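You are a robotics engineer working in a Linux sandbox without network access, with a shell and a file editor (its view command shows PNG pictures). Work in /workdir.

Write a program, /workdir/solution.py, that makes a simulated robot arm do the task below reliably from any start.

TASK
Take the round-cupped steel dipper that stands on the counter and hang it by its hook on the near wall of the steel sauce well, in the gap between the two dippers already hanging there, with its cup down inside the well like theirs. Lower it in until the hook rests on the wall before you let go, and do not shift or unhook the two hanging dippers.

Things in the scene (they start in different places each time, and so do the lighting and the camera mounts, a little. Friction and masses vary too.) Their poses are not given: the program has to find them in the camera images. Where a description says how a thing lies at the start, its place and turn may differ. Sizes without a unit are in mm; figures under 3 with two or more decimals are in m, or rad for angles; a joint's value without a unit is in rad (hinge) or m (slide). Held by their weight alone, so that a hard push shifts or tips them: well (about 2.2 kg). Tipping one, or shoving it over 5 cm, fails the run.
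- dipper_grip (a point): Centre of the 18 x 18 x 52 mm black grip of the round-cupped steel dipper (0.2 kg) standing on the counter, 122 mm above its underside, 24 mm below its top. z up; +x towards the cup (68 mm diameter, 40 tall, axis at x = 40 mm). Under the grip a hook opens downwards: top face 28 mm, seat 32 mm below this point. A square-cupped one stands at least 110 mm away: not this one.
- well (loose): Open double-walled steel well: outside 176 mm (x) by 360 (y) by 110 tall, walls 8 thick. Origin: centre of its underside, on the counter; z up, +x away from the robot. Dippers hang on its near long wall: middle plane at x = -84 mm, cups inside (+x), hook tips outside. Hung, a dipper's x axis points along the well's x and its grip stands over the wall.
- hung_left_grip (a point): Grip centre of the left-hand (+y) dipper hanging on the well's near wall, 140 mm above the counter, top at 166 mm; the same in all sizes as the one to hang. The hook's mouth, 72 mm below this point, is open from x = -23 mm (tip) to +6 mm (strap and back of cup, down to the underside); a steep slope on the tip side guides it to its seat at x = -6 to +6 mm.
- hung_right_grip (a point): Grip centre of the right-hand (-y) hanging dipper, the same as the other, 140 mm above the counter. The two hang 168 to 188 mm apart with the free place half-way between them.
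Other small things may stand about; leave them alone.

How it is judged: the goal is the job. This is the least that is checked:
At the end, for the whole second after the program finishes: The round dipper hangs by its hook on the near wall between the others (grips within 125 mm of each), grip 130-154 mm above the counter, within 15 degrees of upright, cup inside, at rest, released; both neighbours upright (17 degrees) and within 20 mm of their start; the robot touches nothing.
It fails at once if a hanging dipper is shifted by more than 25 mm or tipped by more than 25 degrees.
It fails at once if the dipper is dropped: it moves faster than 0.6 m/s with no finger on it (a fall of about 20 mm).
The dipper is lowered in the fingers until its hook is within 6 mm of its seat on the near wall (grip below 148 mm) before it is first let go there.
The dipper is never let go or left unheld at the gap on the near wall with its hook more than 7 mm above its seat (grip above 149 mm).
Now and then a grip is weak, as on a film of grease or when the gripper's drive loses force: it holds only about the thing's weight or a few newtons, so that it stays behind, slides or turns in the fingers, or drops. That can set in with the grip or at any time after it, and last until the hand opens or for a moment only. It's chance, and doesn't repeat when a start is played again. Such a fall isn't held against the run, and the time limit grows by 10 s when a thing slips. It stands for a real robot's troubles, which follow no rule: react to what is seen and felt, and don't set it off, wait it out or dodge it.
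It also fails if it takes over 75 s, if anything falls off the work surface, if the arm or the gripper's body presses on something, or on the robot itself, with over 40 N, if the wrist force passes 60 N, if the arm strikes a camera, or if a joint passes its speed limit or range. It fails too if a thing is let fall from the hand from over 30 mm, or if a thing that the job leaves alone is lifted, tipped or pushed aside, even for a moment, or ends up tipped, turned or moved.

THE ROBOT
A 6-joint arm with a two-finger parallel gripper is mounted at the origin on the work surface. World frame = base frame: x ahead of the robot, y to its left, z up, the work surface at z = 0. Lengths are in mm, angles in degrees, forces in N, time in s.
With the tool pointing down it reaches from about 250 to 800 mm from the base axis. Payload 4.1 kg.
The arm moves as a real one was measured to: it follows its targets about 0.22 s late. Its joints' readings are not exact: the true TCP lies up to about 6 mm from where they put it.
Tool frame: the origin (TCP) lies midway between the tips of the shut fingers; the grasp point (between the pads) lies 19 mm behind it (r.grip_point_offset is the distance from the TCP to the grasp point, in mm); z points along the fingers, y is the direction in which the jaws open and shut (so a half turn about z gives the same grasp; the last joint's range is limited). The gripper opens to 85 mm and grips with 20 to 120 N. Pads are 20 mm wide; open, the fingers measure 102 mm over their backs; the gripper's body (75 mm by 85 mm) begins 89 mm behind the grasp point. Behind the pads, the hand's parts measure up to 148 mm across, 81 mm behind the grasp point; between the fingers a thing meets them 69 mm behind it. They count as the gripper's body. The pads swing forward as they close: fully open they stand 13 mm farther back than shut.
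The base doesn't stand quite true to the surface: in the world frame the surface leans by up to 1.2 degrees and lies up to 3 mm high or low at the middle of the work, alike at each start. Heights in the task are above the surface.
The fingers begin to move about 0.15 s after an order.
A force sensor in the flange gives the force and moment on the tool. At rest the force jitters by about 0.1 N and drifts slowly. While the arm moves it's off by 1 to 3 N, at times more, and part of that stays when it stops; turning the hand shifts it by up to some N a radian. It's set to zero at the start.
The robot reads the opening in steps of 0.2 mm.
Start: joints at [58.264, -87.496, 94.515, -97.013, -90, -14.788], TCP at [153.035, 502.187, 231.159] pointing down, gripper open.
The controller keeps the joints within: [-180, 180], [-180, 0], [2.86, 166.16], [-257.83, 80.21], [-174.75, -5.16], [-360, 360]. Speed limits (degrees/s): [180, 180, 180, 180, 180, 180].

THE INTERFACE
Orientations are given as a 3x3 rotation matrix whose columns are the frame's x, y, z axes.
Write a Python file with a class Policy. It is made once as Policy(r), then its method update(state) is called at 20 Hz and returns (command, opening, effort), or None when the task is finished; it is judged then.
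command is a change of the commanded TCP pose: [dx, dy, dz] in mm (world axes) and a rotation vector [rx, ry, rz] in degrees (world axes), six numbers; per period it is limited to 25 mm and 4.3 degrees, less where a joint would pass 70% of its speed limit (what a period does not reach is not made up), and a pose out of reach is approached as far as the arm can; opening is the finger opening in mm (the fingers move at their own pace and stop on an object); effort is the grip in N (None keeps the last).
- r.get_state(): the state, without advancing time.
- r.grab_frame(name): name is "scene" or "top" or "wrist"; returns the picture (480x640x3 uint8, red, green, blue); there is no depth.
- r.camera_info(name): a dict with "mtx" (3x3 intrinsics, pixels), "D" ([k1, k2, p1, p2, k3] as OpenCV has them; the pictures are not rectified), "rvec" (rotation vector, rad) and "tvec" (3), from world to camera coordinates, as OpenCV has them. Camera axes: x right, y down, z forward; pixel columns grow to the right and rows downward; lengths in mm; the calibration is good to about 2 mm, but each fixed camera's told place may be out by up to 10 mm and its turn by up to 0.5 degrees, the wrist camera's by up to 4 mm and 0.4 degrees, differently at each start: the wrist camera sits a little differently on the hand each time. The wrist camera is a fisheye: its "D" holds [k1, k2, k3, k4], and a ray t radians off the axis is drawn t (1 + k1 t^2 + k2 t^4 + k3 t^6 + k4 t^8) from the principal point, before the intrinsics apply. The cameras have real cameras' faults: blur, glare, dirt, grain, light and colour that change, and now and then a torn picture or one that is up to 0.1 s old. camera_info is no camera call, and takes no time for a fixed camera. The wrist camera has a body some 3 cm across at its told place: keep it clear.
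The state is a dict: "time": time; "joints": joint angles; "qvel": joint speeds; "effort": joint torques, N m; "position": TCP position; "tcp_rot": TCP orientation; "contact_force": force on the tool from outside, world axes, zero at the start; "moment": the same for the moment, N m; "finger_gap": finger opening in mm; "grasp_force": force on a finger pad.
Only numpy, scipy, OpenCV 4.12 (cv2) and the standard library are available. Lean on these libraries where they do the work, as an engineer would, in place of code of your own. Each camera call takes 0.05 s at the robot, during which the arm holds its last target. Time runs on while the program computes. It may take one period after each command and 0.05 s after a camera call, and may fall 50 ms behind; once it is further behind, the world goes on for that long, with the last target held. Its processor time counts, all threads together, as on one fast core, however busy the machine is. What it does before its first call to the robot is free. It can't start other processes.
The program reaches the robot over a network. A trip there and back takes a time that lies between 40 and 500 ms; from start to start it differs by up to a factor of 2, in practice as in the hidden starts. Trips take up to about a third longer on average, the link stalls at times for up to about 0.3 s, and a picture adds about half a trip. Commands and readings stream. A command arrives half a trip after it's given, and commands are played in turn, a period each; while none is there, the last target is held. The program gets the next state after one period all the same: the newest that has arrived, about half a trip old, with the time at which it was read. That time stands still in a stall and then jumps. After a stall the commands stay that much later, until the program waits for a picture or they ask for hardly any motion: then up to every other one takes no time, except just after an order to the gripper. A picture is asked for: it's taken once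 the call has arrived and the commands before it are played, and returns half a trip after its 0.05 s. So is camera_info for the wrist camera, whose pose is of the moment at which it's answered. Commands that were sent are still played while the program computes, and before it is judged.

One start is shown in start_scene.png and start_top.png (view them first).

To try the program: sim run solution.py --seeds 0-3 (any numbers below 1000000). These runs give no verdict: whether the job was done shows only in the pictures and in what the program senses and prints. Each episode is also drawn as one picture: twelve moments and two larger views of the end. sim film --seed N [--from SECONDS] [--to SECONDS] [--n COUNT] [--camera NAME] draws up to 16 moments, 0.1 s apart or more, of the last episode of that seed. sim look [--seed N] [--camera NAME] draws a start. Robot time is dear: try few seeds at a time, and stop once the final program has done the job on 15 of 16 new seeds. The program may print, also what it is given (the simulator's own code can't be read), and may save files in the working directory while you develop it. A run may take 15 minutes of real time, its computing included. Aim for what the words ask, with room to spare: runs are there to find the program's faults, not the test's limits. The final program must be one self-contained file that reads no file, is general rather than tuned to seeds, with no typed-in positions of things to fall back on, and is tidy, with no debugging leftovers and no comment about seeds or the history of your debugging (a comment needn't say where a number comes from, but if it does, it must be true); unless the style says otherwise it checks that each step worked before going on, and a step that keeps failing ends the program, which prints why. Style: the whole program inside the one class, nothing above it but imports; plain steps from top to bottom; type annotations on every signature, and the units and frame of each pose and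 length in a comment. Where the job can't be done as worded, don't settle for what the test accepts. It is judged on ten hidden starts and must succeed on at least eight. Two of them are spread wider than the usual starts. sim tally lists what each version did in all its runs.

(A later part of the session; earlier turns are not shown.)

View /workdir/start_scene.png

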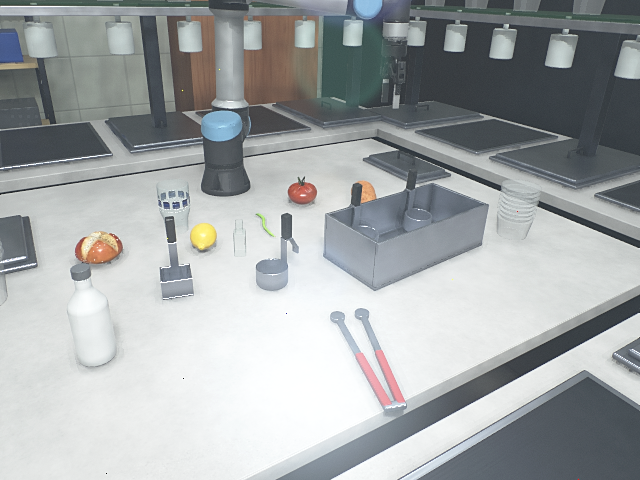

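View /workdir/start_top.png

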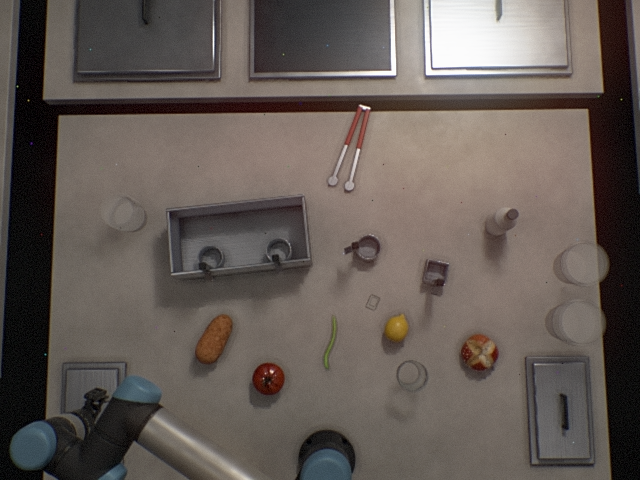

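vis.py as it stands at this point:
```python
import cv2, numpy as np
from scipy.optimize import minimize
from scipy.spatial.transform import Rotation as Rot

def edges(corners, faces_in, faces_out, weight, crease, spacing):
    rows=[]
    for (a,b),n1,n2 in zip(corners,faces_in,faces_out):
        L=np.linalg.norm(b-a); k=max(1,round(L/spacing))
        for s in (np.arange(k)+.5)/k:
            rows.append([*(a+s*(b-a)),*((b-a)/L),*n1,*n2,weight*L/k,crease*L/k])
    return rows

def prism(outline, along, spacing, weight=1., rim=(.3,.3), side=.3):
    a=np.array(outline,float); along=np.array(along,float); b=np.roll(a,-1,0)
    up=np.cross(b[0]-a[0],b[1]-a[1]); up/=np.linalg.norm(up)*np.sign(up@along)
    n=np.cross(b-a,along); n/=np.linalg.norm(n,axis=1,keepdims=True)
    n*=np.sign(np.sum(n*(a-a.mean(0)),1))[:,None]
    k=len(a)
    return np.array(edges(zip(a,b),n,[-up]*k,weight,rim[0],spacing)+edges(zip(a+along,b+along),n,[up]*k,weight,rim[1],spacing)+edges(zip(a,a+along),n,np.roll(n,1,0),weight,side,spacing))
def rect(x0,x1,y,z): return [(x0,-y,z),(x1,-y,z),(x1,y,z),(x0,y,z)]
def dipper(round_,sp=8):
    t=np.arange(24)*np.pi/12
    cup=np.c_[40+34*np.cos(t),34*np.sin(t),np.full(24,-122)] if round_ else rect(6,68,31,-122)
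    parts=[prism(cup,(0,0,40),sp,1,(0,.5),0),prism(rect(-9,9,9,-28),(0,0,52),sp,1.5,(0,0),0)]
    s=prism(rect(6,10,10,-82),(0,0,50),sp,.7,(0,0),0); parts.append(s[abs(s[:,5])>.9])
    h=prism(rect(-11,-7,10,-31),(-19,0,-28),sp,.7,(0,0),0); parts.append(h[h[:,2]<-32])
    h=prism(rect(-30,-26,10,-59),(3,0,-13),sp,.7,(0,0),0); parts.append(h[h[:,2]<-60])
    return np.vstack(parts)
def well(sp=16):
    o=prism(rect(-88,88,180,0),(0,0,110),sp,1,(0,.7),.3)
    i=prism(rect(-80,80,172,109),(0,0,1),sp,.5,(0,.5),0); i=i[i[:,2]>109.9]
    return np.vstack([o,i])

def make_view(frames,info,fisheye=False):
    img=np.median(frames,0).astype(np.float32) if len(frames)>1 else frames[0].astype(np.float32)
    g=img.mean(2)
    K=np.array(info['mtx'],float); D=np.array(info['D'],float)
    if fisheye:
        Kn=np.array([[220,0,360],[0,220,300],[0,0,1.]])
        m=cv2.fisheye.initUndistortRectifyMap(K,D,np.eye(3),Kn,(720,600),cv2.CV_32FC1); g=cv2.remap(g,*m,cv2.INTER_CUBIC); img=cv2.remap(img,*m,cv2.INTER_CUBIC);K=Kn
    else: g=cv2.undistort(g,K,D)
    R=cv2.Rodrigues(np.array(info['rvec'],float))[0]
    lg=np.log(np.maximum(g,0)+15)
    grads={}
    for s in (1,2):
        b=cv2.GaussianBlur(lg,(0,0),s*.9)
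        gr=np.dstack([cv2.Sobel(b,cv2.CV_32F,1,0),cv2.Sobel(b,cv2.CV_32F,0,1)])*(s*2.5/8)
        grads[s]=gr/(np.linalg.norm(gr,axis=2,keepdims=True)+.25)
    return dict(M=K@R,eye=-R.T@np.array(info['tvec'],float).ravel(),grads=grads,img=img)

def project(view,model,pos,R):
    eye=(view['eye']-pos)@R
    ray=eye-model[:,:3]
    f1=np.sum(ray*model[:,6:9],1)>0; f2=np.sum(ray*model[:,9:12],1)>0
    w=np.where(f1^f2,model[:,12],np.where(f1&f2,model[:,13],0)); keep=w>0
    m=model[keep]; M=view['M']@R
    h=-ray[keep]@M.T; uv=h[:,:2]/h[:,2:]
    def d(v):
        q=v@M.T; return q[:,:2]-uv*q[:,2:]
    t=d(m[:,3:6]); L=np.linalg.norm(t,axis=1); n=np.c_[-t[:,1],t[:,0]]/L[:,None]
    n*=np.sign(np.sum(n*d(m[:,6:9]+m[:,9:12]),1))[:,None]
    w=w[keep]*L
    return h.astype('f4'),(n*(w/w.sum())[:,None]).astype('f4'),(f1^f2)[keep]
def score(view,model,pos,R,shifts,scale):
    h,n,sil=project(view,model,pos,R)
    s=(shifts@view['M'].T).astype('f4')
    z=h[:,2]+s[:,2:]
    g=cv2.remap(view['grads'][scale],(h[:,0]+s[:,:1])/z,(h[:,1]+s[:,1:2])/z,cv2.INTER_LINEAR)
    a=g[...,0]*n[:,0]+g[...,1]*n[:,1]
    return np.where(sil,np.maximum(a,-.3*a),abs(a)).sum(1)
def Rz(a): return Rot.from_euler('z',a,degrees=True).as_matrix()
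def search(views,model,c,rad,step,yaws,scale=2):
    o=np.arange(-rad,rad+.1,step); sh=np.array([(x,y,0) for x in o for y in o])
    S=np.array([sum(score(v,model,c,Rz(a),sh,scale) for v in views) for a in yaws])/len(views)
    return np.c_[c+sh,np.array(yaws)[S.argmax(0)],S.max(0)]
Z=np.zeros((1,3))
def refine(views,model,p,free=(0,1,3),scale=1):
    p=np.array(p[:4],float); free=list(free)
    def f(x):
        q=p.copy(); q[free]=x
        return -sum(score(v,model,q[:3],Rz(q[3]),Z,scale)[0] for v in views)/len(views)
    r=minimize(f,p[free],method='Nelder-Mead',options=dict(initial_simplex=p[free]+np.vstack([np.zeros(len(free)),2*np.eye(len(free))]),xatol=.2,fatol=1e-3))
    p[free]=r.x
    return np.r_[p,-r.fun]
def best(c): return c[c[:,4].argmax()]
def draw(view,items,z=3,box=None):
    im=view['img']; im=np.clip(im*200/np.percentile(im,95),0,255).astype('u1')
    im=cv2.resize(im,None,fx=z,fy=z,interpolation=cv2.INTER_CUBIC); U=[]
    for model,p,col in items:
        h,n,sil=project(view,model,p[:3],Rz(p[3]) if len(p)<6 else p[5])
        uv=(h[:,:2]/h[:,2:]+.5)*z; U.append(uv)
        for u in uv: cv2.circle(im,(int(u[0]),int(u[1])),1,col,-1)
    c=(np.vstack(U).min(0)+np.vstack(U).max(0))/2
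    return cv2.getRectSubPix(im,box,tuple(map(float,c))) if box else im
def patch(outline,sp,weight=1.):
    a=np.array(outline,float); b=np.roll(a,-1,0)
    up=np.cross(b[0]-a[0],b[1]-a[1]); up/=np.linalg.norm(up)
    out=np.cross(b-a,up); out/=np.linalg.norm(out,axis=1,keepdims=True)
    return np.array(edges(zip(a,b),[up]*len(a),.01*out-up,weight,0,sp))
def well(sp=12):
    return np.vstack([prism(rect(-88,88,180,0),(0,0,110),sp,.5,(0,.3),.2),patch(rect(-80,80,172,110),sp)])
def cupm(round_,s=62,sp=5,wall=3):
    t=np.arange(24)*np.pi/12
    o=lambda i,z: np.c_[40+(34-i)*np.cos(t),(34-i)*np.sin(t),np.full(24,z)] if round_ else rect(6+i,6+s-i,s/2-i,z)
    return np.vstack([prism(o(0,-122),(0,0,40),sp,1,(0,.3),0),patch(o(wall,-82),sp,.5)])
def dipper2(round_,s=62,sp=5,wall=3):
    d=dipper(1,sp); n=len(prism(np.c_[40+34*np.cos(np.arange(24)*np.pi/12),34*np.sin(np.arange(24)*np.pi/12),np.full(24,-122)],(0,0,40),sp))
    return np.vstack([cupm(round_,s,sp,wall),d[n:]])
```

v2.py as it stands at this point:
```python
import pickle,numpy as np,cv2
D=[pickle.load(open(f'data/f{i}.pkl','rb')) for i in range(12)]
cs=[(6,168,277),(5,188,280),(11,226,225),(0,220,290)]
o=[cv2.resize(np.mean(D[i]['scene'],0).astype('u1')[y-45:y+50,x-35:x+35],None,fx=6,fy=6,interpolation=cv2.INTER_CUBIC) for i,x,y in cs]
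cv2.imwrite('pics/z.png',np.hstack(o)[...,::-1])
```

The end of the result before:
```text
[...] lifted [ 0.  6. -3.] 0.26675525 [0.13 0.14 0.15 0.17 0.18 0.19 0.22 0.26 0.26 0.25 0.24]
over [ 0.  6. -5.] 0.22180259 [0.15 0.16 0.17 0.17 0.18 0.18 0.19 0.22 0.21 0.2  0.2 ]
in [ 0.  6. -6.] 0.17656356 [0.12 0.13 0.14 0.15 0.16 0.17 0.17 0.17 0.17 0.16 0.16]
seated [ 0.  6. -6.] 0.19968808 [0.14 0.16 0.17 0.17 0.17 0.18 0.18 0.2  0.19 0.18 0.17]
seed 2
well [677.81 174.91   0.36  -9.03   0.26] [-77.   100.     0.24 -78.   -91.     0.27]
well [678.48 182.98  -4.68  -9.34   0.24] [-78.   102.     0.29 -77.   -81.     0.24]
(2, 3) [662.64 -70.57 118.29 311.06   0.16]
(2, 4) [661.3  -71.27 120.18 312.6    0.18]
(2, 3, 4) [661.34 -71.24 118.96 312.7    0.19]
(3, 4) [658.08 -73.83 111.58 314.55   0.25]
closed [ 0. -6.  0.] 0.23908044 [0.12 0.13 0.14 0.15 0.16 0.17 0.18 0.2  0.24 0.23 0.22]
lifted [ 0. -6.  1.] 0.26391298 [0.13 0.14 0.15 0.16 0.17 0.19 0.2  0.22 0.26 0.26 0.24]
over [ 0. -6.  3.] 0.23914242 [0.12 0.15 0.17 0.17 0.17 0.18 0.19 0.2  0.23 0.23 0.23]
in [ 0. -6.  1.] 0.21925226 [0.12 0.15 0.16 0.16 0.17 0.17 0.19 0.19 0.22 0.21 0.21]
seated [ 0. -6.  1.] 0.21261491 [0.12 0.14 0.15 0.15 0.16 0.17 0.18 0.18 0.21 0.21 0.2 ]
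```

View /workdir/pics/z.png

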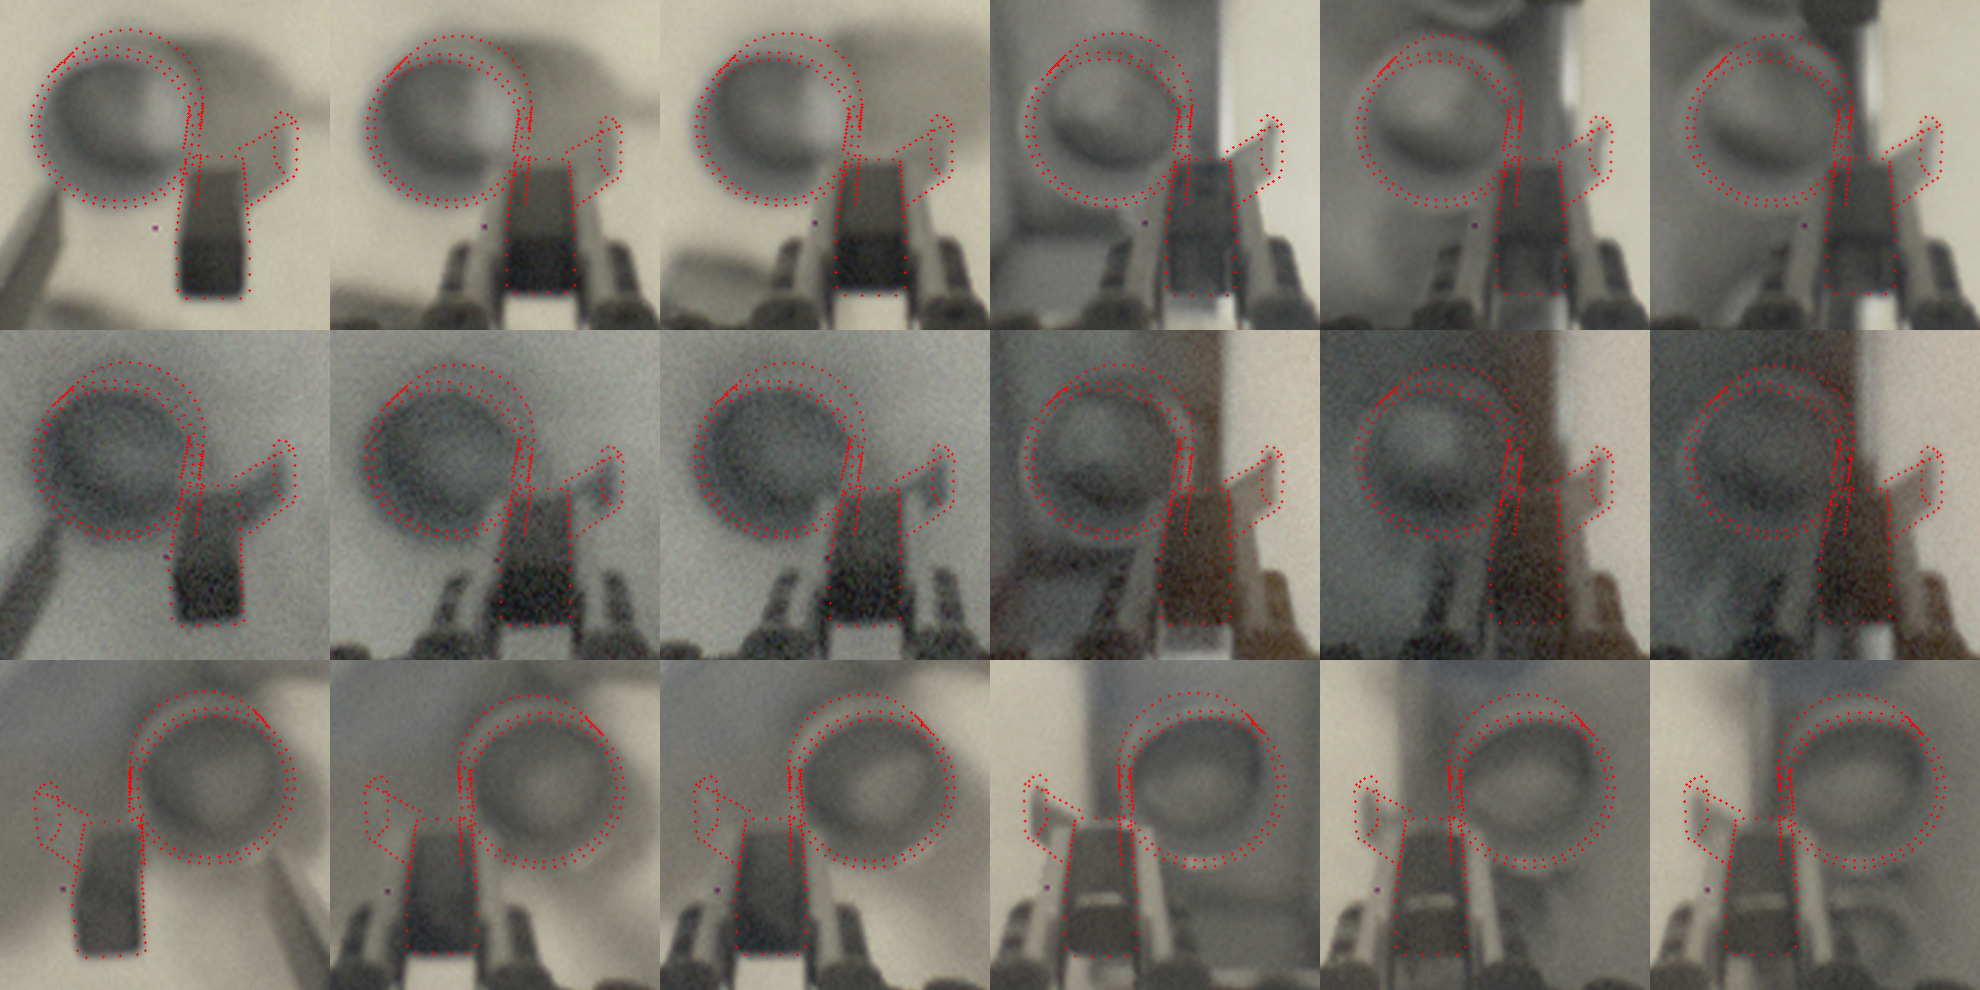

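```bash
cd /workdir; cat > solution.py <<'E'
from collections import deque
from collections.abc import Generator, Iterable, Sequence
from typing import Any, NamedTuple

import cv2
import numpy as np
from scipy.ndimage import maximum_filter
from scipy.optimize import minimize
from scipy.spatial.transform import Rotation


class Policy:
    """Hangs the round dipper on the near wall of the sauce well.

    Lengths are in mm, angles in degrees, forces in N and times in s. A pose is
    [x, y, z, yaw] in the world frame, yaw about world z: of the TCP (tool pointing
    down), of a dipper's grip centre, or of the centre of the well's underside.

    Things are found by matching their edges to the pictures. The jaws close along the
    dipper's x axis, which centres the hook in the hand; wall and seat are found by touch.
    Steps that move the arm are generators that yield one command a period.
    """

    Steps = Generator[np.ndarray, None, Any]

    class View(NamedTuple):
        projection: np.ndarray  # 3x3: world direction to homogeneous pixel
        eye: np.ndarray  # camera centre, mm, world frame
        fine: np.ndarray  # soft-limited image gradient
        coarse: np.ndarray  # the same, more blurred

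    PERIOD = 0.05  # s
    ATTEMPTS = 3
    EFFORT = 50.0  # N
    OPEN, RELEASE = 85.0, 45.0  # finger openings, mm
    UP = np.array([0.0, 0.0, 1.0])  # world frame

    # Heights above the counter, mm.
    STANDING_Z = 122.0  # grip centre of a standing dipper
    HUNG_Z = 140.0  # grip centre of a hanging dipper
    SEATED_Z = 142.0  # grip centre, upright with the hook's seat on the wall
    ENTERED_Z = 172.0  # grip centre, with the wall just inside the hook's mouth
    CARRY_Z = 325.0  # grip centre, with the cup above everything on the counter
    TRAVEL_Z = 230.0  # TCP of the empty hand, above everything on the counter

    WALL_X = -84.0  # middle plane of the near wall, mm, well frame
    MOUTH_X = -8.5  # middle of the hook's mouth, mm, dipper frame
    GRASP_DEPTH = 16.0  # TCP below the grip centre, mm

    def __init__(self, r: Any) -> None:
        self.well_model = self.make_well()
        self.round_model = self.make_dipper(True, 5.0)
        self.square_model = self.make_dipper(False, 5.0)
        self.sparse_model = self.make_dipper(True, 10.0)
        self.handle_model = self.round_model[self.round_model[:, 2] > -73.0]
        self.pads_model = self.make_pads()
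        self.r = r
        self.state: dict[str, Any] = {}
        self.forces: deque[np.ndarray] = deque(maxlen=5)  # latest readings, N, world axes
        self.target = np.zeros(4)  # commanded TCP pose
        self.opening = self.OPEN
        self.cameras: dict[str, dict[str, Any]] = {}
        self.steps = self.job()

    def update(self, state: dict[str, Any]) -> tuple[np.ndarray, float, float] | None:
        self.state = state
        self.forces.append(np.asarray(state["contact_force"]))
        try:
            return next(self.steps), self.opening, self.EFFORT
        except StopIteration:
            return None
        except RuntimeError as reason:
            print(f"Stopped: {reason}.")
            return None

    # ------------------------------------------------------------------ the job

    def job(self) -> Steps:
        self.target = self.measured_pose()
        home = self.target.copy()
        self.set_up_cameras()
        for _ in range(self.ATTEMPTS):
            well, dipper = self.survey()
            gap, shift = yield from self.measure_gap(well)
            dipper[:2] += shift
            dipper = yield from self.pick_up(dipper)
            yield from self.hang(dipper, gap)
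            if (yield from self.check_hanging(gap)):
                print("The dipper hangs between the other two.")
                return
            print("The dipper is not on the wall: looking for it again.")
            yield from self.move(home)
        raise RuntimeError("the dipper could not be hung")

    def survey(self) -> tuple[np.ndarray, np.ndarray]:
        """Rough poses of the well and the round dipper, from the fixed cameras."""
        for _ in range(self.ATTEMPTS):
            top, scene = self.look("top"), self.look("scene")
            well, quality = self.find_well(top)
            if quality < 0.22:
                continue
            seen, _ = self.fit([scene], self.well_model, well, reach=52.0, step=4.0, turn=2.0, free_z=True)
            scene = scene._replace(eye=scene.eye + well[:3] - seen[:3])
            dipper = self.find_round_dipper(top, scene, well)
            if dipper is not None:
                return well, dipper
        raise RuntimeError("the well and an upright round dipper were not both found")

    def measure_gap(self, rough: np.ndarray) -> Steps:
        """Looks straight down on the near wall. Returns the pose of the free place (on the
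        wall's middle plane, at z = 0) and the error of the rough well position (mm, world x, y)."""
        yield from self.move(self.camera_over(self.offset(rough, self.WALL_X, 0.0), rough[3] + 90.0))
        for _ in range(self.ATTEMPTS):
            view = self.look("wrist")
            well, quality = self.fit([view], self.well_model, rough, reach=36.0, step=3.0, turn=3.0, free_z=True)
            wall = self.offset(well, self.WALL_X, 0.0)
            centre, spacing, seen = self.find_neighbours(view, wall)
            if quality > 0.12 and seen > 0.1:
                gap = self.offset(wall, 0.0, centre)
                gap[2] = 0.0
                return gap, well[:2] - rough[:2]
        raise RuntimeError("the gap between the hanging dippers was not found")

    def pick_up(self, dipper: np.ndarray) -> Steps:
        """Grips the dipper and lifts it a little. Returns the pose it stood in."""
        for _ in range(self.ATTEMPTS):
            dipper = yield from self.measure_dipper(dipper)
            grasp = np.r_[dipper[:2], dipper[2] - self.GRASP_DEPTH, self.grasp_yaw(dipper)]
            yield from self.move(grasp, speed=80.0)
            yield from self.set_fingers(0.0)
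            if self.holding():
                yield from self.move(self.raised(grasp, 20.0), speed=50.0)
                slide = self.slide_in_hand(dipper[3] - grasp[3])
                if slide < 8.0 and self.holding() and self.state["grasp_force"] > 0.5 * self.EFFORT:
                    return dipper
                print(f"The grip is weak (slid {slide:.0f} mm): setting the dipper down to grip it again.")
                yield from self.feel(-self.UP, 20.0, lead=3.5)
            yield from self.set_fingers(self.OPEN)
            yield from self.move(np.r_[self.target[:2], self.TRAVEL_Z, self.target[3]])
        raise RuntimeError("the dipper could not be gripped firmly")

    def measure_dipper(self, rough: np.ndarray) -> Steps:
        """The standing dipper's pose, from one wrist view straight above it and one from aslant."""
        yaw = self.grasp_yaw(rough)
        for _ in range(self.ATTEMPTS):
            yield from self.move(self.camera_over(rough, yaw))
            above = self.look("wrist")
            pose, _ = self.fit([above], self.round_model, rough, reach=30.0, step=2.0, turn=6.0)
            yield from self.glide(np.r_[pose[:2], self.TRAVEL_Z - 20.0, yaw], 200.0)
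            yield from self.move(np.r_[pose[:2], self.STANDING_Z + 30.0, yaw], speed=120.0)
            aslant = self.look("wrist")
            pose, quality = self.fit([above, aslant], self.round_model, pose, reach=10.0, step=2.0, turn=6.0, free_z=True)
            if quality > 0.12 and abs(pose[2] - self.STANDING_Z) < 18.0:
                pose[3] = (pose[3] + rough[3]) / 2.0
                return pose
            yield from self.glide(np.r_[self.target[:2], self.TRAVEL_Z, yaw], 200.0)
        raise RuntimeError("the wrist camera does not see the dipper standing there")

    def hang(self, dipper: np.ndarray, gap: np.ndarray) -> Steps:
        """Carries the held dipper to the gap, lowers its hook onto the wall and lets go."""
        in_hand_yaw = dipper[3] - self.target[3]
        yaw = self.target[3] + self.wrap(gap[3] - dipper[3])
        tcp_above_counter = dipper[2] - self.STANDING_Z - self.GRASP_DEPTH  # TCP z = grip height + this, mm
        inward = self.turn_matrix(gap[3])[:, 0]  # the well's x axis, world frame
        hover = np.r_[self.offset(gap, -self.MOUTH_X, 0.0)[:2], self.CARRY_Z + tcp_above_counter, yaw]

        yield from self.glide(np.r_[self.target[:2], hover[2], self.target[3]], 200.0)
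        yield from self.move(hover)
        if not self.holding():
            print("The dipper slipped out of the fingers on the way.")
            return
        slide = self.slide_in_hand(in_hand_yaw)
        if slide > 6.0:
            print(f"The dipper has slid {slide:.0f} mm in the fingers: allowing for it.")
            tcp_above_counter += slide

        # Cup into the well, until the wall is inside the hook's mouth.
        entered = self.ENTERED_Z + tcp_above_counter
        blocked = yield from self.feel(-self.UP, self.target[2] - entered, lead=45.0, limit=6.0)
        if blocked and self.target[2] > entered + 35.0:
            yield from self.move(hover, speed=100.0)
            raise RuntimeError("something is in the way of the cup")

        # Strap against the wall, then just clear of it: the seat is now over the wall.
        if self.holding():
            if not (yield from self.feel(-inward, 22.0, lead=2.2)) and self.holding():
                raise RuntimeError("the wall was not felt behind the strap")
            yield from self.move(self.target + np.r_[1.2 * inward, 0.0])

        # Down until the hook rests on the wall, the last stretch most gently.
        seated = self.SEATED_Z + tcp_above_counter
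        resting = yield from self.feel(-self.UP, self.target[2] - seated - 6.0, lead=4.0)
        resting = resting or (yield from self.feel(-self.UP, 20.0, lead=1.8))
        if not resting and self.holding() and self.state["grasp_force"] > 0.5 * self.EFFORT:
            raise RuntimeError("the hook did not come to rest on the wall")
        yield from self.set_fingers(self.RELEASE)

    def check_hanging(self, gap: np.ndarray) -> Steps:
        """Draws the hand back and tells whether a dipper hangs in the gap."""
        yield from self.glide(np.r_[self.target[:2], max(self.TRAVEL_Z, self.target[2]), self.target[3]], 120.0)
        self.opening = self.OPEN
        yield from self.move(self.camera_over(gap, self.target[3]))
        expected = self.raised(self.offset(gap, 4.0, 0.0), self.HUNG_Z)
        for _ in range(2):
            _, quality = self.fit([self.look("wrist")], self.handle_model, expected, reach=12.0, step=2.0, turn=0.0)
            if quality > 0.15:
                return True
        return False

    # ------------------------------------------------------------------ arm and fingers

    def measured_pose(self) -> np.ndarray:
        """The TCP pose as read, its yaw within half a turn of the commanded one."""
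        rot = self.state["tcp_rot"]
        yaw = np.degrees(np.arctan2(rot[1][0], rot[0][0]))
        return np.r_[self.state["position"], self.target[3] + self.wrap(yaw - self.target[3])]

    def command(self, pose: np.ndarray) -> np.ndarray:
        """The command that makes this pose the TCP's target."""
        change = pose - self.target
        self.target = pose.copy()
        return np.r_[change[:3], 0.0, 0.0, change[3]]

    def glide(self, goal: np.ndarray, speed: float) -> Steps:
        """Sends the TCP along a straight line at a mean speed (mm/s), without waiting for it."""
        start, change = self.target, goal - self.target
        duration = max(np.linalg.norm(change[:3]) / speed, abs(change[3]) / 52.0, 0.3)
        for phase in np.linspace(0.0, np.pi, int(duration / self.PERIOD) + 2)[1:]:
            yield self.command(start + change * (1.0 - np.cos(phase)) / 2.0)

    def settle(self) -> Steps:
        """Waits for the arm to stand at its target; tells whether it does."""
        for _ in range(50):
            if np.abs(self.measured_pose() - self.target).max() < 0.6 and np.abs(self.state["qvel"]).max() < 0.6:
                return True
            yield np.zeros(6)
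        self.target = self.measured_pose()
        return False

    def move(self, goal: np.ndarray, speed: float = 240.0) -> Steps:
        """Takes the TCP to a pose at a mean speed (mm/s) and waits until it is there."""
        for _ in range(2):
            yield from self.glide(goal, speed)
            if (yield from self.settle()):
                return
        raise RuntimeError(f"the arm does not reach {np.round(goal)}")

    def feel(self, direction: np.ndarray, distance: float, lead: float, limit: float = 2.2) -> Steps:
        """Moves the held dipper up to distance (mm) along a world direction; tells whether it was
        resisted with limit (N) first. The target is never more than lead (mm) ahead of the
        measured TCP, which bounds the contact force however late the readings are."""
        start, rest = self.target, np.mean(self.forces, axis=0)
        along, sent, pace = np.r_[direction, 0.0], 0.0, 0.0
        for _ in range(300):
            gone = (self.measured_pose() - start) @ along
            if (rest - np.mean(list(self.forces)[-2:], axis=0)) @ direction > limit:
                yield self.command(start + along * max(gone, sent - 24.0))
                yield from self.move(start + along * gone)
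                return True
            if gone > distance - 0.8 or not self.holding():
                break
            pace = min(pace + lead / 60.0, lead / 11.0)  # mm a period
            sent = max(sent, min(sent + pace, gone + lead, distance))
            yield self.command(start + along * sent)
        return False

    def set_fingers(self, opening: float) -> Steps:
        """Opens or shuts the fingers (mm) and waits until they are there or press on something."""
        self.opening = opening
        done = 0
        for _ in range(50):
            yield np.zeros(6)
            pressing = opening == 0.0 and self.state["grasp_force"] > 0.5 * self.EFFORT
            done += pressing or abs(self.state["finger_gap"] - opening) < 3.0
            if done == 4:
                return
        if opening > 0.0:
            raise RuntimeError("the fingers do not open")

    def holding(self) -> bool:
        """Whether the fingers are shut on something as thick as the grip."""
        return 12.0 < self.state["finger_gap"] < 22.0

    def grasp_yaw(self, dipper: np.ndarray) -> float:
        """Tool yaw with the jaws along the dipper's x axis and the camera away from the base."""
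        outward = np.degrees(np.arctan2(dipper[1], dipper[0]))
        return outward + (dipper[3] - outward) % 180.0 - 90.0

    def camera_over(self, place: np.ndarray, yaw: float) -> np.ndarray:
        """The TCP pose at travel height that puts the wrist camera above a world place."""
        x, y, _ = self.cameras["wrist"]["eye"]  # mm, tool frame
        return self.offset(np.r_[place[:2], self.TRAVEL_Z, yaw], -x, y)

    # ------------------------------------------------------------------ cameras

    def set_up_cameras(self) -> None:
        """Keeps each camera's undistortion and mount (world frame; tool frame for the wrist),
        and corrects the wrist camera's place by where it sees the open fingers."""
        tcp, tool = np.asarray(self.state["position"]), np.asarray(self.state["tcp_rot"])
        for name in ("top", "scene", "wrist"):
            info = self.r.camera_info(name)
            matrix, lens = np.array(info["mtx"], float), np.array(info["D"], float)
            rot = Rotation.from_rotvec(np.ravel(info["rvec"])).as_matrix()
            eye = -rot.T @ np.ravel(info["tvec"])
            if name == "wrist":
                pinhole = np.array([[220.0, 0.0, 240.0], [0.0, 220.0, 260.0], [0.0, 0.0, 1.0]])
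                maps = cv2.fisheye.initUndistortRectifyMap(matrix, lens, np.eye(3), pinhole, (480, 440), cv2.CV_32FC1)
                self.cameras[name] = {"maps": maps, "projection": pinhole @ rot @ tool, "eye": (eye - tcp) @ tool}
            else:
                maps = cv2.initUndistortRectifyMap(matrix, lens, None, matrix, (640, 480), cv2.CV_32FC1)
                self.cameras[name] = {"maps": maps, "projection": matrix @ rot, "eye": eye}
        shifts = self.grid(np.arange(-8.0, 8.1, 0.5), np.arange(-8.0, 8.1, 0.5))  # mm, tool frame
        for _ in range(self.ATTEMPTS):
            scores = self.match(self.look("wrist"), self.pads_model, tcp, tool, shifts @ tool.T)
            if scores.max() > 0.2:
                self.cameras["wrist"]["eye"] -= shifts[scores.argmax()]
                return
        raise RuntimeError("the wrist camera does not see the fingers")

    def look(self, name: str) -> View:
        """Takes a picture, with the arm at rest."""
        camera = self.cameras[name]
        grey = cv2.remap(self.r.grab_frame(name).mean(axis=2, dtype=np.float32), *camera["maps"], cv2.INTER_CUBIC)
        projection, eye = camera["projection"], camera["eye"]
        if name == "wrist":
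            state = self.r.get_state()
            tool = np.asarray(state["tcp_rot"])
            projection, eye = projection @ tool.T, state["position"] + tool @ eye
        brightness = cv2.blur(grey, (15, 15))[..., None] + 15.0
        gradients = []
        for sigma in (0.9, 1.8):  # pixels
            smooth = cv2.GaussianBlur(grey, (0, 0), sigma)
            step = np.dstack([cv2.Sobel(smooth, -1, 1, 0), cv2.Sobel(smooth, -1, 0, 1)]) * (0.35 * sigma) / brightness
            gradients.append(step / (np.linalg.norm(step, axis=2, keepdims=True) + 0.25))
        return self.View(projection, eye, *gradients)

    # ------------------------------------------------------------------ finding things

    def find_well(self, top: View) -> tuple[np.ndarray, float]:
        """The well's pose and match quality, searched for all over the arm's reach."""
        xs, ys = np.arange(330.0, 860.0, 8.0), np.arange(-500.0, 500.0, 8.0)  # mm, world frame
        yaws = np.arange(-48.0, 49.0, 3.0)
        scores = self.score_map(top, self.well_model[::4], xs, ys, 0.0, yaws)
        k, j, i = np.unravel_index(scores.argmax(), scores.shape)
        return self.fit([top], self.well_model, np.array([xs[i], ys[j], 0.0, yaws[k]]), reach=12.0, step=3.0, turn=3.0)

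    def find_round_dipper(self, top: View, scene: View, well: np.ndarray) -> np.ndarray | None:
        """The pose of the best dipper-like thing outside the well whose cup is round, not square."""
        xs, ys = np.arange(240.0, 820.0, 7.0), np.arange(-560.0, 560.0, 7.0)  # mm, world frame
        yaws = np.arange(0.0, 360.0, 15.0)
        maps = [self.score_map(view, self.sparse_model, xs, ys, self.STANDING_Z, yaws) for view in (top, scene)]
        scores = (maps[0] + maximum_filter(maps[1], (1, 7, 7))).reshape(len(yaws), -1)  # the cameras disagree a little
        places = self.grid(xs, ys)
        in_well = (places - well[:3]) @ self.turn_matrix(well[3])
        scores[:, (np.abs(in_well[:, 0]) < 100.0) & (np.abs(in_well[:, 1]) < 185.0)] = 0.0
        best, best_quality = None, 0.3
        for _ in range(3):
            k, i = np.unravel_index(scores.argmax(), scores.shape)
            guess = np.r_[places[i, :2], self.STANDING_Z, yaws[k]]
            scores[:, np.linalg.norm(places[:, :2] - guess[:2], axis=1) < 60.0] = 0.0
            as_round, as_square = (
                [self.fit([view], model, guess, reach, step=3.0, turn=15.0) for view, reach in ((top, 9.0), (scene, 27.0))]
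                for model in (self.round_model, self.square_model)
            )
            quality = np.mean([q for _, q in as_round])
            if quality > max(best_quality, np.mean([q for _, q in as_square])):
                best_quality = quality
                best = np.r_[as_round[0][0][:3], np.mean([pose[3] for pose, _ in as_round])]
        return best

    def find_neighbours(self, view: View, wall: np.ndarray) -> tuple[float, float, float]:
        """Midpoint and spacing (mm, along the y axis of the wall's pose) of the two hanging
        dippers, and the match quality of the fainter one."""
        rot, xs, ys = self.turn_matrix(wall[3]), np.arange(0.0, 11.0, 2.0), np.arange(45.0, 140.0)
        profiles = []
        for side in (1.0, -1.0):
            grip = self.raised(self.offset(wall, 0.0, side * ys.mean()), self.HUNG_Z)
            scores = self.match(view, self.handle_model, grip[:3], rot, self.grid(xs, side * (ys - ys.mean())) @ rot.T)
            profiles.append(scores.reshape(len(ys), len(xs)).max(axis=1))
        spacings = np.add.outer(ys, ys)
        pairs = np.add.outer(*profiles) * ((spacings > 160.0) & (spacings < 198.0))
        left, right = np.unravel_index(pairs.argmax(), pairs.shape)
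        return (ys[left] - ys[right]) / 2.0, spacings[left, right], min(profiles[0][left], profiles[1][right])

    def slide_in_hand(self, in_hand_yaw: float) -> float:
        """How far (mm) the dipper has slid down in the fingers; its yaw is given from the tool's."""
        slides = np.arange(-6.0, 40.0)
        grip = self.target[:3] + self.GRASP_DEPTH * self.UP
        rot = self.turn_matrix(self.target[3] + 90.0 * np.sign(self.wrap(in_hand_yaw)))
        scores = self.match(self.look("wrist"), self.round_model, grip, rot, -np.outer(slides, self.UP))
        return slides[scores.argmax()]

    # ------------------------------------------------------------------ edge matching

    def match(self, view: View, model: np.ndarray, origin: np.ndarray, rot: np.ndarray,
              shifts: np.ndarray, coarse: bool = False) -> np.ndarray:
        """How well (0 to 1) the picture shows the model at a world origin (mm) and rotation, for
        each small world shift (mm). An outline should be darker inside; a crease may be either way."""
        rays = model[:, :3] - (view.eye - origin) @ rot
        front_a, front_b = np.sum(rays * model[:, 6:9], axis=1) < 0.0, np.sum(rays * model[:, 9:12], axis=1) < 0.0
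        outline = front_a ^ front_b
        weights = np.where(outline, model[:, 12], model[:, 13] * front_a)
        shown = weights > 0.0
        edges, projection = model[shown], view.projection @ rot
        points = rays[shown] @ projection.T
        pixels = points[:, :2] / points[:, 2:]
        tangents, outwards = (
            moved[:, :2] - pixels * moved[:, 2:]
            for moved in (edges[:, 3:6] @ projection.T, (edges[:, 6:9] + edges[:, 9:12]) @ projection.T)
        )
        normals = tangents[:, ::-1] * [1.0, -1.0] * weights[shown, None]
        normals *= np.sign(np.sum(normals * outwards, axis=1, keepdims=True))
        normals = np.float32(normals / np.linalg.norm(normals, axis=1).sum())
        u, v, w = np.float32(points.T)[:, None, :] + np.float32(view.projection @ shifts.T)[:, :, None]
        gradient = cv2.remap(view.coarse if coarse else view.fine, u / w, v / w, cv2.INTER_LINEAR)
        across = gradient[..., 0] * normals[:, 0] + gradient[..., 1] * normals[:, 1]
        return np.maximum(across, across * np.float32(np.where(outline[shown], -0.3, -1.0))).sum(axis=1)

    def score_map(self, view: View, model: np.ndarray, xs: np.ndarray, ys: np.ndarray, z: float,
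                  yaws: np.ndarray) -> np.ndarray:
        """Coarse match scores [yaw, y, x] over a wide world grid (mm), taken strip by strip."""
        strips = []
        for part in np.array_split(ys, 6):
            centre = np.array([xs.mean(), part.mean(), z])
            shifts = self.grid(xs - centre[0], part - centre[1])
            scores = [self.match(view, model, centre, self.turn_matrix(yaw), shifts, True) for yaw in yaws]
            strips.append(np.reshape(scores, (len(yaws), len(part), len(xs))))
        return np.concatenate(strips, axis=1)

    def fit(self, views: Sequence[View], model: np.ndarray, guess: np.ndarray, reach: float, step: float,
            turn: float, free_z: bool = False) -> tuple[np.ndarray, float]:
        """The best pose and its match quality: a grid search within reach (mm) and turn (degrees)
        of a guessed pose, then a local refinement."""

        def scores(pose: np.ndarray, shifts: np.ndarray, coarse: bool) -> np.ndarray:
            rot = self.turn_matrix(pose[3])
            return sum(self.match(view, model, pose[:3], rot, shifts, coarse) for view in views) / len(views)

        def cost(change: np.ndarray, start: np.ndarray, coarse: bool) -> float:
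            return -scores(start + change @ axes, np.zeros((1, 3)), coarse)[0]

        span = np.arange(-reach, reach + 0.1, step)
        shifts = self.grid(span, span, (-8.0, -4.0, 0.0, 4.0, 8.0) if free_z else (0.0,))
        yaws = guess[3] + np.unique(np.linspace(-turn, turn, 5))
        table = np.array([scores(np.r_[guess[:3], yaw], shifts, step > 2.0) for yaw in yaws])
        k, i = np.unravel_index(table.argmax(), table.shape)
        pose = np.r_[guess[:3] + shifts[i], yaws[k]]
        axes = np.eye(4)[[True, True, free_z, turn > 0.0]]
        simplex = np.vstack([np.zeros(len(axes)), 1.5 * np.eye(len(axes))])
        result = minimize(cost, simplex[0], args=(pose, False), method="Nelder-Mead",
                          options={"initial_simplex": simplex, "xatol": 0.2, "fatol": 1e-3, "maxfev": 150})
        return pose + result.x @ axes, -result.fun

    # ------------------------------------------------------------------ models
    # A model has a row for each sample of an edge, in the thing's own frame: point (mm), tangent,
    # the normals of the two faces that meet there, weight as an outline, weight as a crease.

    def make_well(self) -> np.ndarray:
        box = self.prism(self.rectangle(-88.0, 88.0, 180.0, 0.0), (0.0, 0.0, 110.0), 12.0, 0.5, 0.25)
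        return np.vstack([box, self.patch(self.rectangle(-80.0, 80.0, 172.0, 110.0), 12.0, 1.0)])

    def make_dipper(self, round_cup: bool, spacing: float) -> np.ndarray:
        if round_cup:
            angles = np.radians(np.arange(0.0, 360.0, 15.0))
            ring = np.c_[np.cos(angles), np.sin(angles), np.zeros(len(angles))]
            base, mouth = 34.0 * ring + [40.0, 0.0, -122.0], 31.0 * ring + [40.0, 0.0, -82.0]
        else:
            base, mouth = self.rectangle(6.0, 66.0, 30.0, -122.0), self.rectangle(9.0, 63.0, 27.0, -82.0)
        cup = np.vstack([self.prism(base, (0.0, 0.0, 40.0), spacing, 1.0), self.patch(mouth, spacing, 0.5)])
        grip = self.prism(self.rectangle(-8.5, 8.5, 8.5, -27.0), (0.0, 0.0, 50.0), spacing, 2.0)
        strap = self.prism(self.rectangle(6.0, 10.0, 9.0, -82.0), (0.0, 0.0, 50.0), spacing, 0.7)
        slope = self.prism(self.rectangle(-11.0, -7.0, 9.0, -31.0), (-18.0, 0.0, -28.0), spacing, 1.0)
        tip = self.prism(self.rectangle(-29.0, -25.0, 9.0, -59.0), (2.0, 0.0, -13.0), spacing, 1.0)
        return np.vstack([cup, grip, strap[np.abs(strap[:, 5]) > 0.9], slope[slope[:, 2] < -32.0], tip[tip[:, 2] < -60.0]])

    def make_pads(self) -> np.ndarray:
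        """The inner faces of the fully open pads, in the tool frame, without their hidden roots."""
        faces = [[(-10.0, y, -13.0), (10.0, y, -13.0), (10.0, y, -47.0), (-10.0, y, -47.0)] for y in (43.0, -43.0)]
        model = np.vstack([self.patch(np.array(face), 3.0, 1.0) for face in faces])
        return model[model[:, 2] > -46.9]

    def prism(self, base: np.ndarray, axis: Iterable[float], spacing: float, weight: float,
              crease: float = 0.0) -> np.ndarray:
        """A level, anticlockwise, convex polygon swept along an axis (mm)."""
        axis, ends = np.array(axis), np.roll(base, -1, axis=0)
        lid = np.tile(self.UP * np.sign(axis[2]), (len(base), 1))
        sides = np.cross(ends - base, axis * np.sign(axis[2]))
        sides /= np.linalg.norm(sides, axis=1, keepdims=True)
        return np.vstack([
            self.sample(base, ends, sides, -lid, spacing, weight, 0.0),
            self.sample(base + axis, ends + axis, sides, lid, spacing, weight, crease),
            self.sample(base, base + axis, sides, np.roll(sides, 1, axis=0), spacing, weight, crease),
        ])

    def patch(self, corners: np.ndarray, spacing: float, weight: float) -> np.ndarray:
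        """A flat, convex polygon (mm) that is darker than its surroundings from any side."""
        ends = np.roll(corners, -1, axis=0)
        face = np.cross(ends - corners, np.roll(ends - corners, -1, axis=0))
        face /= np.linalg.norm(face, axis=1, keepdims=True)
        outward = np.cross(ends - corners, face)
        outward /= np.linalg.norm(outward, axis=1, keepdims=True)
        return self.sample(corners, ends, face, 0.01 * outward - face, spacing, weight, 0.0)

    @staticmethod
    def sample(starts: np.ndarray, ends: np.ndarray, faces_a: np.ndarray, faces_b: np.ndarray,
               spacing: float, weight: float, crease: float) -> np.ndarray:
        rows = []
        for start, end, face_a, face_b in zip(starts, ends, faces_a, faces_b):
            length = np.linalg.norm(end - start)
            count = max(1, round(length / spacing))
            for share in (np.arange(count) + 0.5) / count:
                rows.append([*(start + share * (end - start)), *((end - start) / length), *face_a, *face_b,
                             weight * length / count, crease * length / count])
        return np.array(rows)

    # ------------------------------------------------------------------ geometry

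    @staticmethod
    def rectangle(x_from: float, x_to: float, half_y: float, z: float) -> np.ndarray:
        return np.array([(x_from, -half_y, z), (x_to, -half_y, z), (x_to, half_y, z), (x_from, half_y, z)])

    @staticmethod
    def grid(xs: Iterable[float], ys: Iterable[float], zs: Iterable[float] = (0.0,)) -> np.ndarray:
        """All points (x, y, z), x running fastest."""
        return np.stack(np.meshgrid(zs, ys, xs, indexing="ij")[::-1], axis=-1).reshape(-1, 3)

    @staticmethod
    def turn_matrix(yaw: float) -> np.ndarray:
        return Rotation.from_rotvec([0.0, 0.0, yaw], degrees=True).as_matrix()

    @staticmethod
    def wrap(angle: float) -> float:
        return (angle + 180.0) % 360.0 - 180.0

    @staticmethod
    def raised(pose: np.ndarray, height: float) -> np.ndarray:
        return pose + [0.0, 0.0, height, 0.0]

    def offset(self, pose: np.ndarray, x: float, y: float) -> np.ndarray:
        """The pose moved by x, y (mm) along its own level axes."""
        return pose + np.r_[self.turn_matrix(pose[3]) @ [x, y, 0.0], 0.0]
E
cat > devtail.py <<'E'

import pickle,time
np.set_printoptions(precision=2,suppress=True,linewidth=170)
Base=Policy
class Rec:
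    def __init__(s,r,p): s.r=r; s.p=p
    def camera_info(s,n):
        i=s.r.camera_info(n); s.p.infos[n]=i; return i
    def get_state(s): return s.r.get_state()
    def grab_frame(s,n):
        f=s.r.grab_frame(n); s.p.shots.append((n,f,s.r.get_state())); return f
class Policy(Base):
    def __init__(s,r):
        s.shots=[];s.infos={};s.log=[];s.quiet=False
        super().__init__(Rec(r,s))
    def update(s,st):
        o=super().update(st); s.log.append((st,s.target.copy()))
        if o is None or st['time']>74 and len(s.log)%40==0:
            fn='data/r_%d.pkl'%(time.time_ns()//1000%10**10); print(fn); pickle.dump((s.infos,s.shots,s.log),open(fn,'wb'))
        return o
    def t(s): return '%.1f'%s.state['time']
    def survey(s):
        s.quiet=True; o=super().survey(); s.quiet=False; print(s.t(),'survey',*o); return o
    def fit(s,v,m,g,*a,**k):
        o=super().fit(v,m,g,*a,**k)
        if not s.quiet: print(s.t(),'fit',len(m),o[0],o[0]-g,'%.2f'%o[1])
        return o
    def find_neighbours(s,*a):
        o=super().find_neighbours(*a); print('nb',np.array(o)); return o
    def slide_in_hand(s,*a):
        o=super().slide_in_hand(*a); print(s.t(),'slide',o,'gap %.1f F %.0f'%(s.state['finger_gap'],s.state['grasp_force'])); return o
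    def feel(s,d,dist,*a,**k):
        p=s.target.copy(); o=yield from super().feel(d,dist,*a,**k); print(s.t(),'feel',o,'%.1f of %.1f'%((s.target-p)[:3]@d,dist),s.target,'F %.0f'%s.state['grasp_force']); return o
E
cat > off.py <<'E'
import pickle,time,numpy as np
from solution import Policy
np.set_printoptions(precision=2,suppress=True,linewidth=170)
class R:
    def __init__(s,d): s.d=d; s.k=0
    def camera_info(s,n): return s.d[n+'_info']
    def get_state(s): return s.d['state']
    def grab_frame(s,n): return s.d[n][s.k%len(s.d[n])]
class P(Policy):
    def fit(s,*a,**k):
        o=super().fit(*a,**k); s.q.append(o[1]); return o
for i in range(12):
    d=pickle.load(open(f'data/f{i}.pkl','rb')); p=P(R(d)); p.q=[]; p.state=d['state']; t=time.process_time()
    p.set_up_cameras(); w,dp=p.survey(); print(i,p.cameras['wrist']['eye'],w,dp,round(time.process_time()-t,1),'\n   ',np.array(p.q[:2]),np.array(p.q[2:]).reshape(-1,2,2).mean(2).ravel())
E
OMP_NUM_THREADS=1 python3 off.py
```

```text
0 [  82.83    2.26 -188.28] [547.73 122.77   0.   -11.22] [ 641.28 -317.35  122.    120.29] 3.2 
    [0.35 0.54] [0.49 0.42 0.4  0.43 0.3  0.27]
1 [  82.32    6.26 -188.27] [625.69 272.07   0.    10.25] [ 493.47 -218.26  122.    200.28] 2.5 
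    [0.4  0.56] [0.42 0.47 0.45 0.38 0.32 0.28]
2 [  83.83    2.77 -188.28] [683.96 181.41   0.    -9.65] [676.73 -67.16 122.   307.11] 2.2 
    [0.43 0.54] [0.46 0.5  0.4  0.36 0.31 0.3 ]
3 [  80.82    3.26 -188.27] [647.14 119.17   0.     1.93] [ 521.28 -159.34  122.    290.39] 2.2 
    [0.41 0.52] [0.48 0.42 0.42 0.47 0.32 0.3 ]
4 [  79.32    3.26 -188.27] [648.46 179.56   0.   -10.18] [ 526.24 -134.56  122.    279.42] 2.4 
    [0.42 0.48] [0.48 0.41 0.41 0.47 0.36 0.33]
5 [  77.83    2.27 -188.26] [612.45 227.95   0.    -5.12] [ 600.03 -354.91  122.     80.57] 2.6 
    [0.43 0.55] [0.54 0.46 0.46 0.48 0.35 0.29]
6 [  80.83    2.25 -188.27] [520.89  78.4    0.    -2.61] [ 575.17 -346.87  122.    244.91] 2.8 
    [0.4  0.51] [0.49 0.45 0.45 0.47 0.31 0.29]
7 [  81.32    4.25 -188.26] [614.35 249.56   0.    -5.94] [ 401.86 -333.58  122.    127.27] 3.1 
    [0.44 0.53] [0.5  0.45 0.46 0.53 0.34 0.3 ]
8 [  81.82    4.76 -188.26] [645.66 126.42   0.     6.54] [ 538.16 -195.04  122.    204.94] 2.9 
    [0.43 0.4 ] [0.46 0.38 0.36 0.41 0.36 0.28]
9 [  80.83    1.77 -188.29] [564.66 124.07   0.     6.13] [ 536.6  -273.21  122.    324.3 ] 2.6 
    [0.45 0.57] [0.47 0.41 0.45 0.49 0.33 0.28]
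10 [  83.32    5.76 -188.28] [684.03  90.04   0.    -7.87] [ 541.24 -147.38  122.    135.03] 3.1 
    [0.41 0.6 ] [0.44 0.41 0.43 0.5  0.29 0.3 ]
11 [  83.82    1.76 -188.25] [549.24 217.96   0.   -10.57] [ 397.06 -139.56  122.    279.55] 3.0 
    [0.36 0.42] [0.48 0.41 0.42 0.44 0.36 0.36]
```

```bash
cd /workdir; sed -i 's/yaws\[k\]\]), reach=12.0, step=3.0, turn=3.0)/yaws[k]]), reach=30.0, step=3.0, turn=3.0)/' solution.py; OMP_NUM_THREADS=1 python3 off.py | grep -A1 -E '^(10|11) '; cat solution.py devtail.py > dev.py; sim run dev.py --seeds 3-6
```

```text
10 [  83.32    5.76 -188.28] [687.07 110.83   0.    -8.1 ] [ 541.24 -147.38  122.    135.  ] 3.0 
    [0.48 0.61] [0.44 0.41 0.43 0.5  0.32 0.28]
11 [  83.82    1.76 -188.25] [549.24 217.96   0.   -10.57] [ 397.06 -139.56  122.    279.55] 3.0 
    [0.36 0.42] [0.48 0.41 0.42 0.44 0.36 0.36]
seed 3: ran (43.38 s, 0.75 s of it while the program computed)
  peaks (forces smoothed over 0.04 s; joint_speed as a share of its limit): {'wrist_N': 13.92, 'joint_speed': 0.32}
  printed:
    0.0 survey [646.97 119.17   0.     1.91] [ 521.48 -159.82  122.    290.73]
    6.5 fit 300 [647.86 124.97  -1.26   2.33] [ 0.89  5.81 -1.26  0.42] 0.30
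    nb [-12.5  173.     0.18]
    9.5 fit 500 [ 519.9  -148.4   122.    287.39] [-2.47  5.62  0.   -3.33] 0.29
    12.1 fit 500 [ 518.23 -149.15  120.15  292.88] [-1.67 -0.76 -1.85  5.49] 0.30
    16.8 slide -2.0 gap 16.4 F 52
    20.8 slide -3.0 gap 16.4 F 50
    24.7 feel False 153.0 of 153.0 [572.93 109.42 154.15  92.33] F 50
    29.3 feel True 10.1 of 22.0 [562.79 109.01 154.15  92.33] F 50
    34.7 feel False 24.0 of 24.0 [563.99 109.05 130.15  92.33] F 50
    38.0 feel True 6.6 of 20.0 [563.99 109.05 123.53  92.33] F 51
    41.2 fit 156 [569.07 110.9  140.     2.33] [0.64 1.67 0.   0.  ] 0.25
    The dipper hangs between the other two.
    data/r_6058379644.pkl
seed 4: ran (41.39 s, 0.97 s of it while the program computed)
  peaks (forces smoothed over 0.04 s; joint_speed as a share of its limit): {'wrist_N': 13.97, 'joint_speed': 0.25}
  printed:
    0.0 survey [648.37 179.39   0.   -10.11] [ 526.39 -134.44  122.    280.61]
    6.1 fit 300 [654.17 175.86  -4.    -9.05] [ 5.8  -3.53 -4.    1.05] 0.26
    nb [-10.5  183.     0.19]
    9.0 fit 500 [ 531.29 -138.    122.    282.93] [-0.89 -0.04  0.    2.33] 0.33
    11.4 fit 500 [ 530.09 -138.74  118.96  285.89] [-1.2  -0.74 -3.04  2.96] 0.34
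    16.0 slide -1.0 gap 16.6 F 52
    19.8 slide -1.0 gap 16.6 F 52
    23.4 feel False 153.0 of 153.0 [577.96 177.37 152.96  80.95] F 52
    27.2 feel True 8.9 of 22.0 [569.17 178.77 152.96  80.95] F 52
    32.2 feel False 24.0 of 24.0 [570.36 178.58 128.96  80.95] F 52
    36.0 feel True 8.9 of 20.0 [570.36 178.58 120.1   80.95] F 54
    39.3 fit 156 [576.67 178.26 140.    -9.05] [3.16 0.18 0.   0.  ] 0.27
    The dipper hangs between the other two.
    data/r_6056137490.pkl
seed 5: ran (45.7 s, 0.94 s of it while the program computed)
  peaks (forces smoothed over 0.04 s; joint_speed as a share of its limit): {'wrist_N': 13.7, 'joint_speed': 0.49}
  printed:
    0.0 survey [612.5  227.87   0.    -5.06] [ 599.96 -354.9   122.     80.49]
    6.0 fit 300 [613.17 230.33  -2.63  -4.  ] [ 0.67  2.47 -2.63  1.06] 0.31
    nb [ -9.5  191.     0.22]
    9.7 fit 500 [ 602.91 -353.22  122.     84.2 ] [ 2.28 -0.79  0.    3.71] 0.34
    12.2 fit 500 [ 601.62 -352.58  121.3    81.46] [-1.29  0.64 -0.7  -2.74] 0.31
    16.8 slide -2.0 gap 16.6 F 51
    21.8 slide -3.0 gap 16.6 F 51
    25.6 feel False 153.0 of 153.0 [537.19 226.13 155.3  -94.  ] F 51
    29.8 feel True 9.4 of 22.0 [527.83 226.78 155.3  -94.  ] F 51
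    35.2 feel False 24.0 of 24.0 [529.03 226.7  131.3  -94.  ] F 51
    40.3 feel True 11.3 of 20.0 [529.03 226.7  119.99 -94.  ] F 53
    43.5 fit 156 [535.52 225.64 140.    -4.  ] [ 2.81 -0.8   0.    0.  ] 0.32
    The dipper hangs between the other two.
    data/r_6063739100.pkl
seed 6: ran (39.36 s, 1.27 s of it while the program computed)
  peaks (forces smoothed over 0.04 s; joint_speed as a share of its limit): {'wrist_N': 13.91, 'joint_speed': 0.37}
  printed:
    0.0 survey [520.89  78.31   0.    -2.66] [ 574.99 -347.04  122.    245.1 ]
    5.9 fit 300 [521.06  82.15   6.    -2.12] [0.18 3.85 6.   0.54] 0.26
    nb [ -3.5  195.     0.18]
    9.4 fit 500 [ 573.16 -340.69  122.    246.3 ] [-2.01  2.5   0.    1.21] 0.24
    11.6 fit 500 [ 572.83 -340.34  130.36  249.44] [-0.32  0.36  8.36  3.14] 0.28
    15.5 slide 1.0 gap 16.0 F 52
    19.9 slide -1.0 gap 16.0 F 52
    23.1 feel False 153.0 of 153.0 [445.49  81.45 164.36  87.88] F 52
    26.2 feel True 7.6 of 22.0 [437.91  81.73 164.36  87.88] F 52
    30.7 feel False 24.0 of 24.0 [439.11  81.68 140.36  87.88] F 52
    34.6 feel True 9.8 of 20.0 [439.11  81.68 130.57  87.88] F 54
    37.4 fit 156 [446.99  82.14 140.    -2.12] [5.99 0.53 0.   0.  ] 0.24
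    The dipper hangs between the other two.
    data/r_6049379969.pkl
seed 3 drawn, picture: /workdir/pics/film_19_3.png
seed 4 drawn, picture: /workdir/pics/film_19_4.png
seed 5 drawn, picture: /workdir/pics/film_19_5.png
seed 6 drawn, picture: /workdir/pics/film_19_6.png
4 run
```

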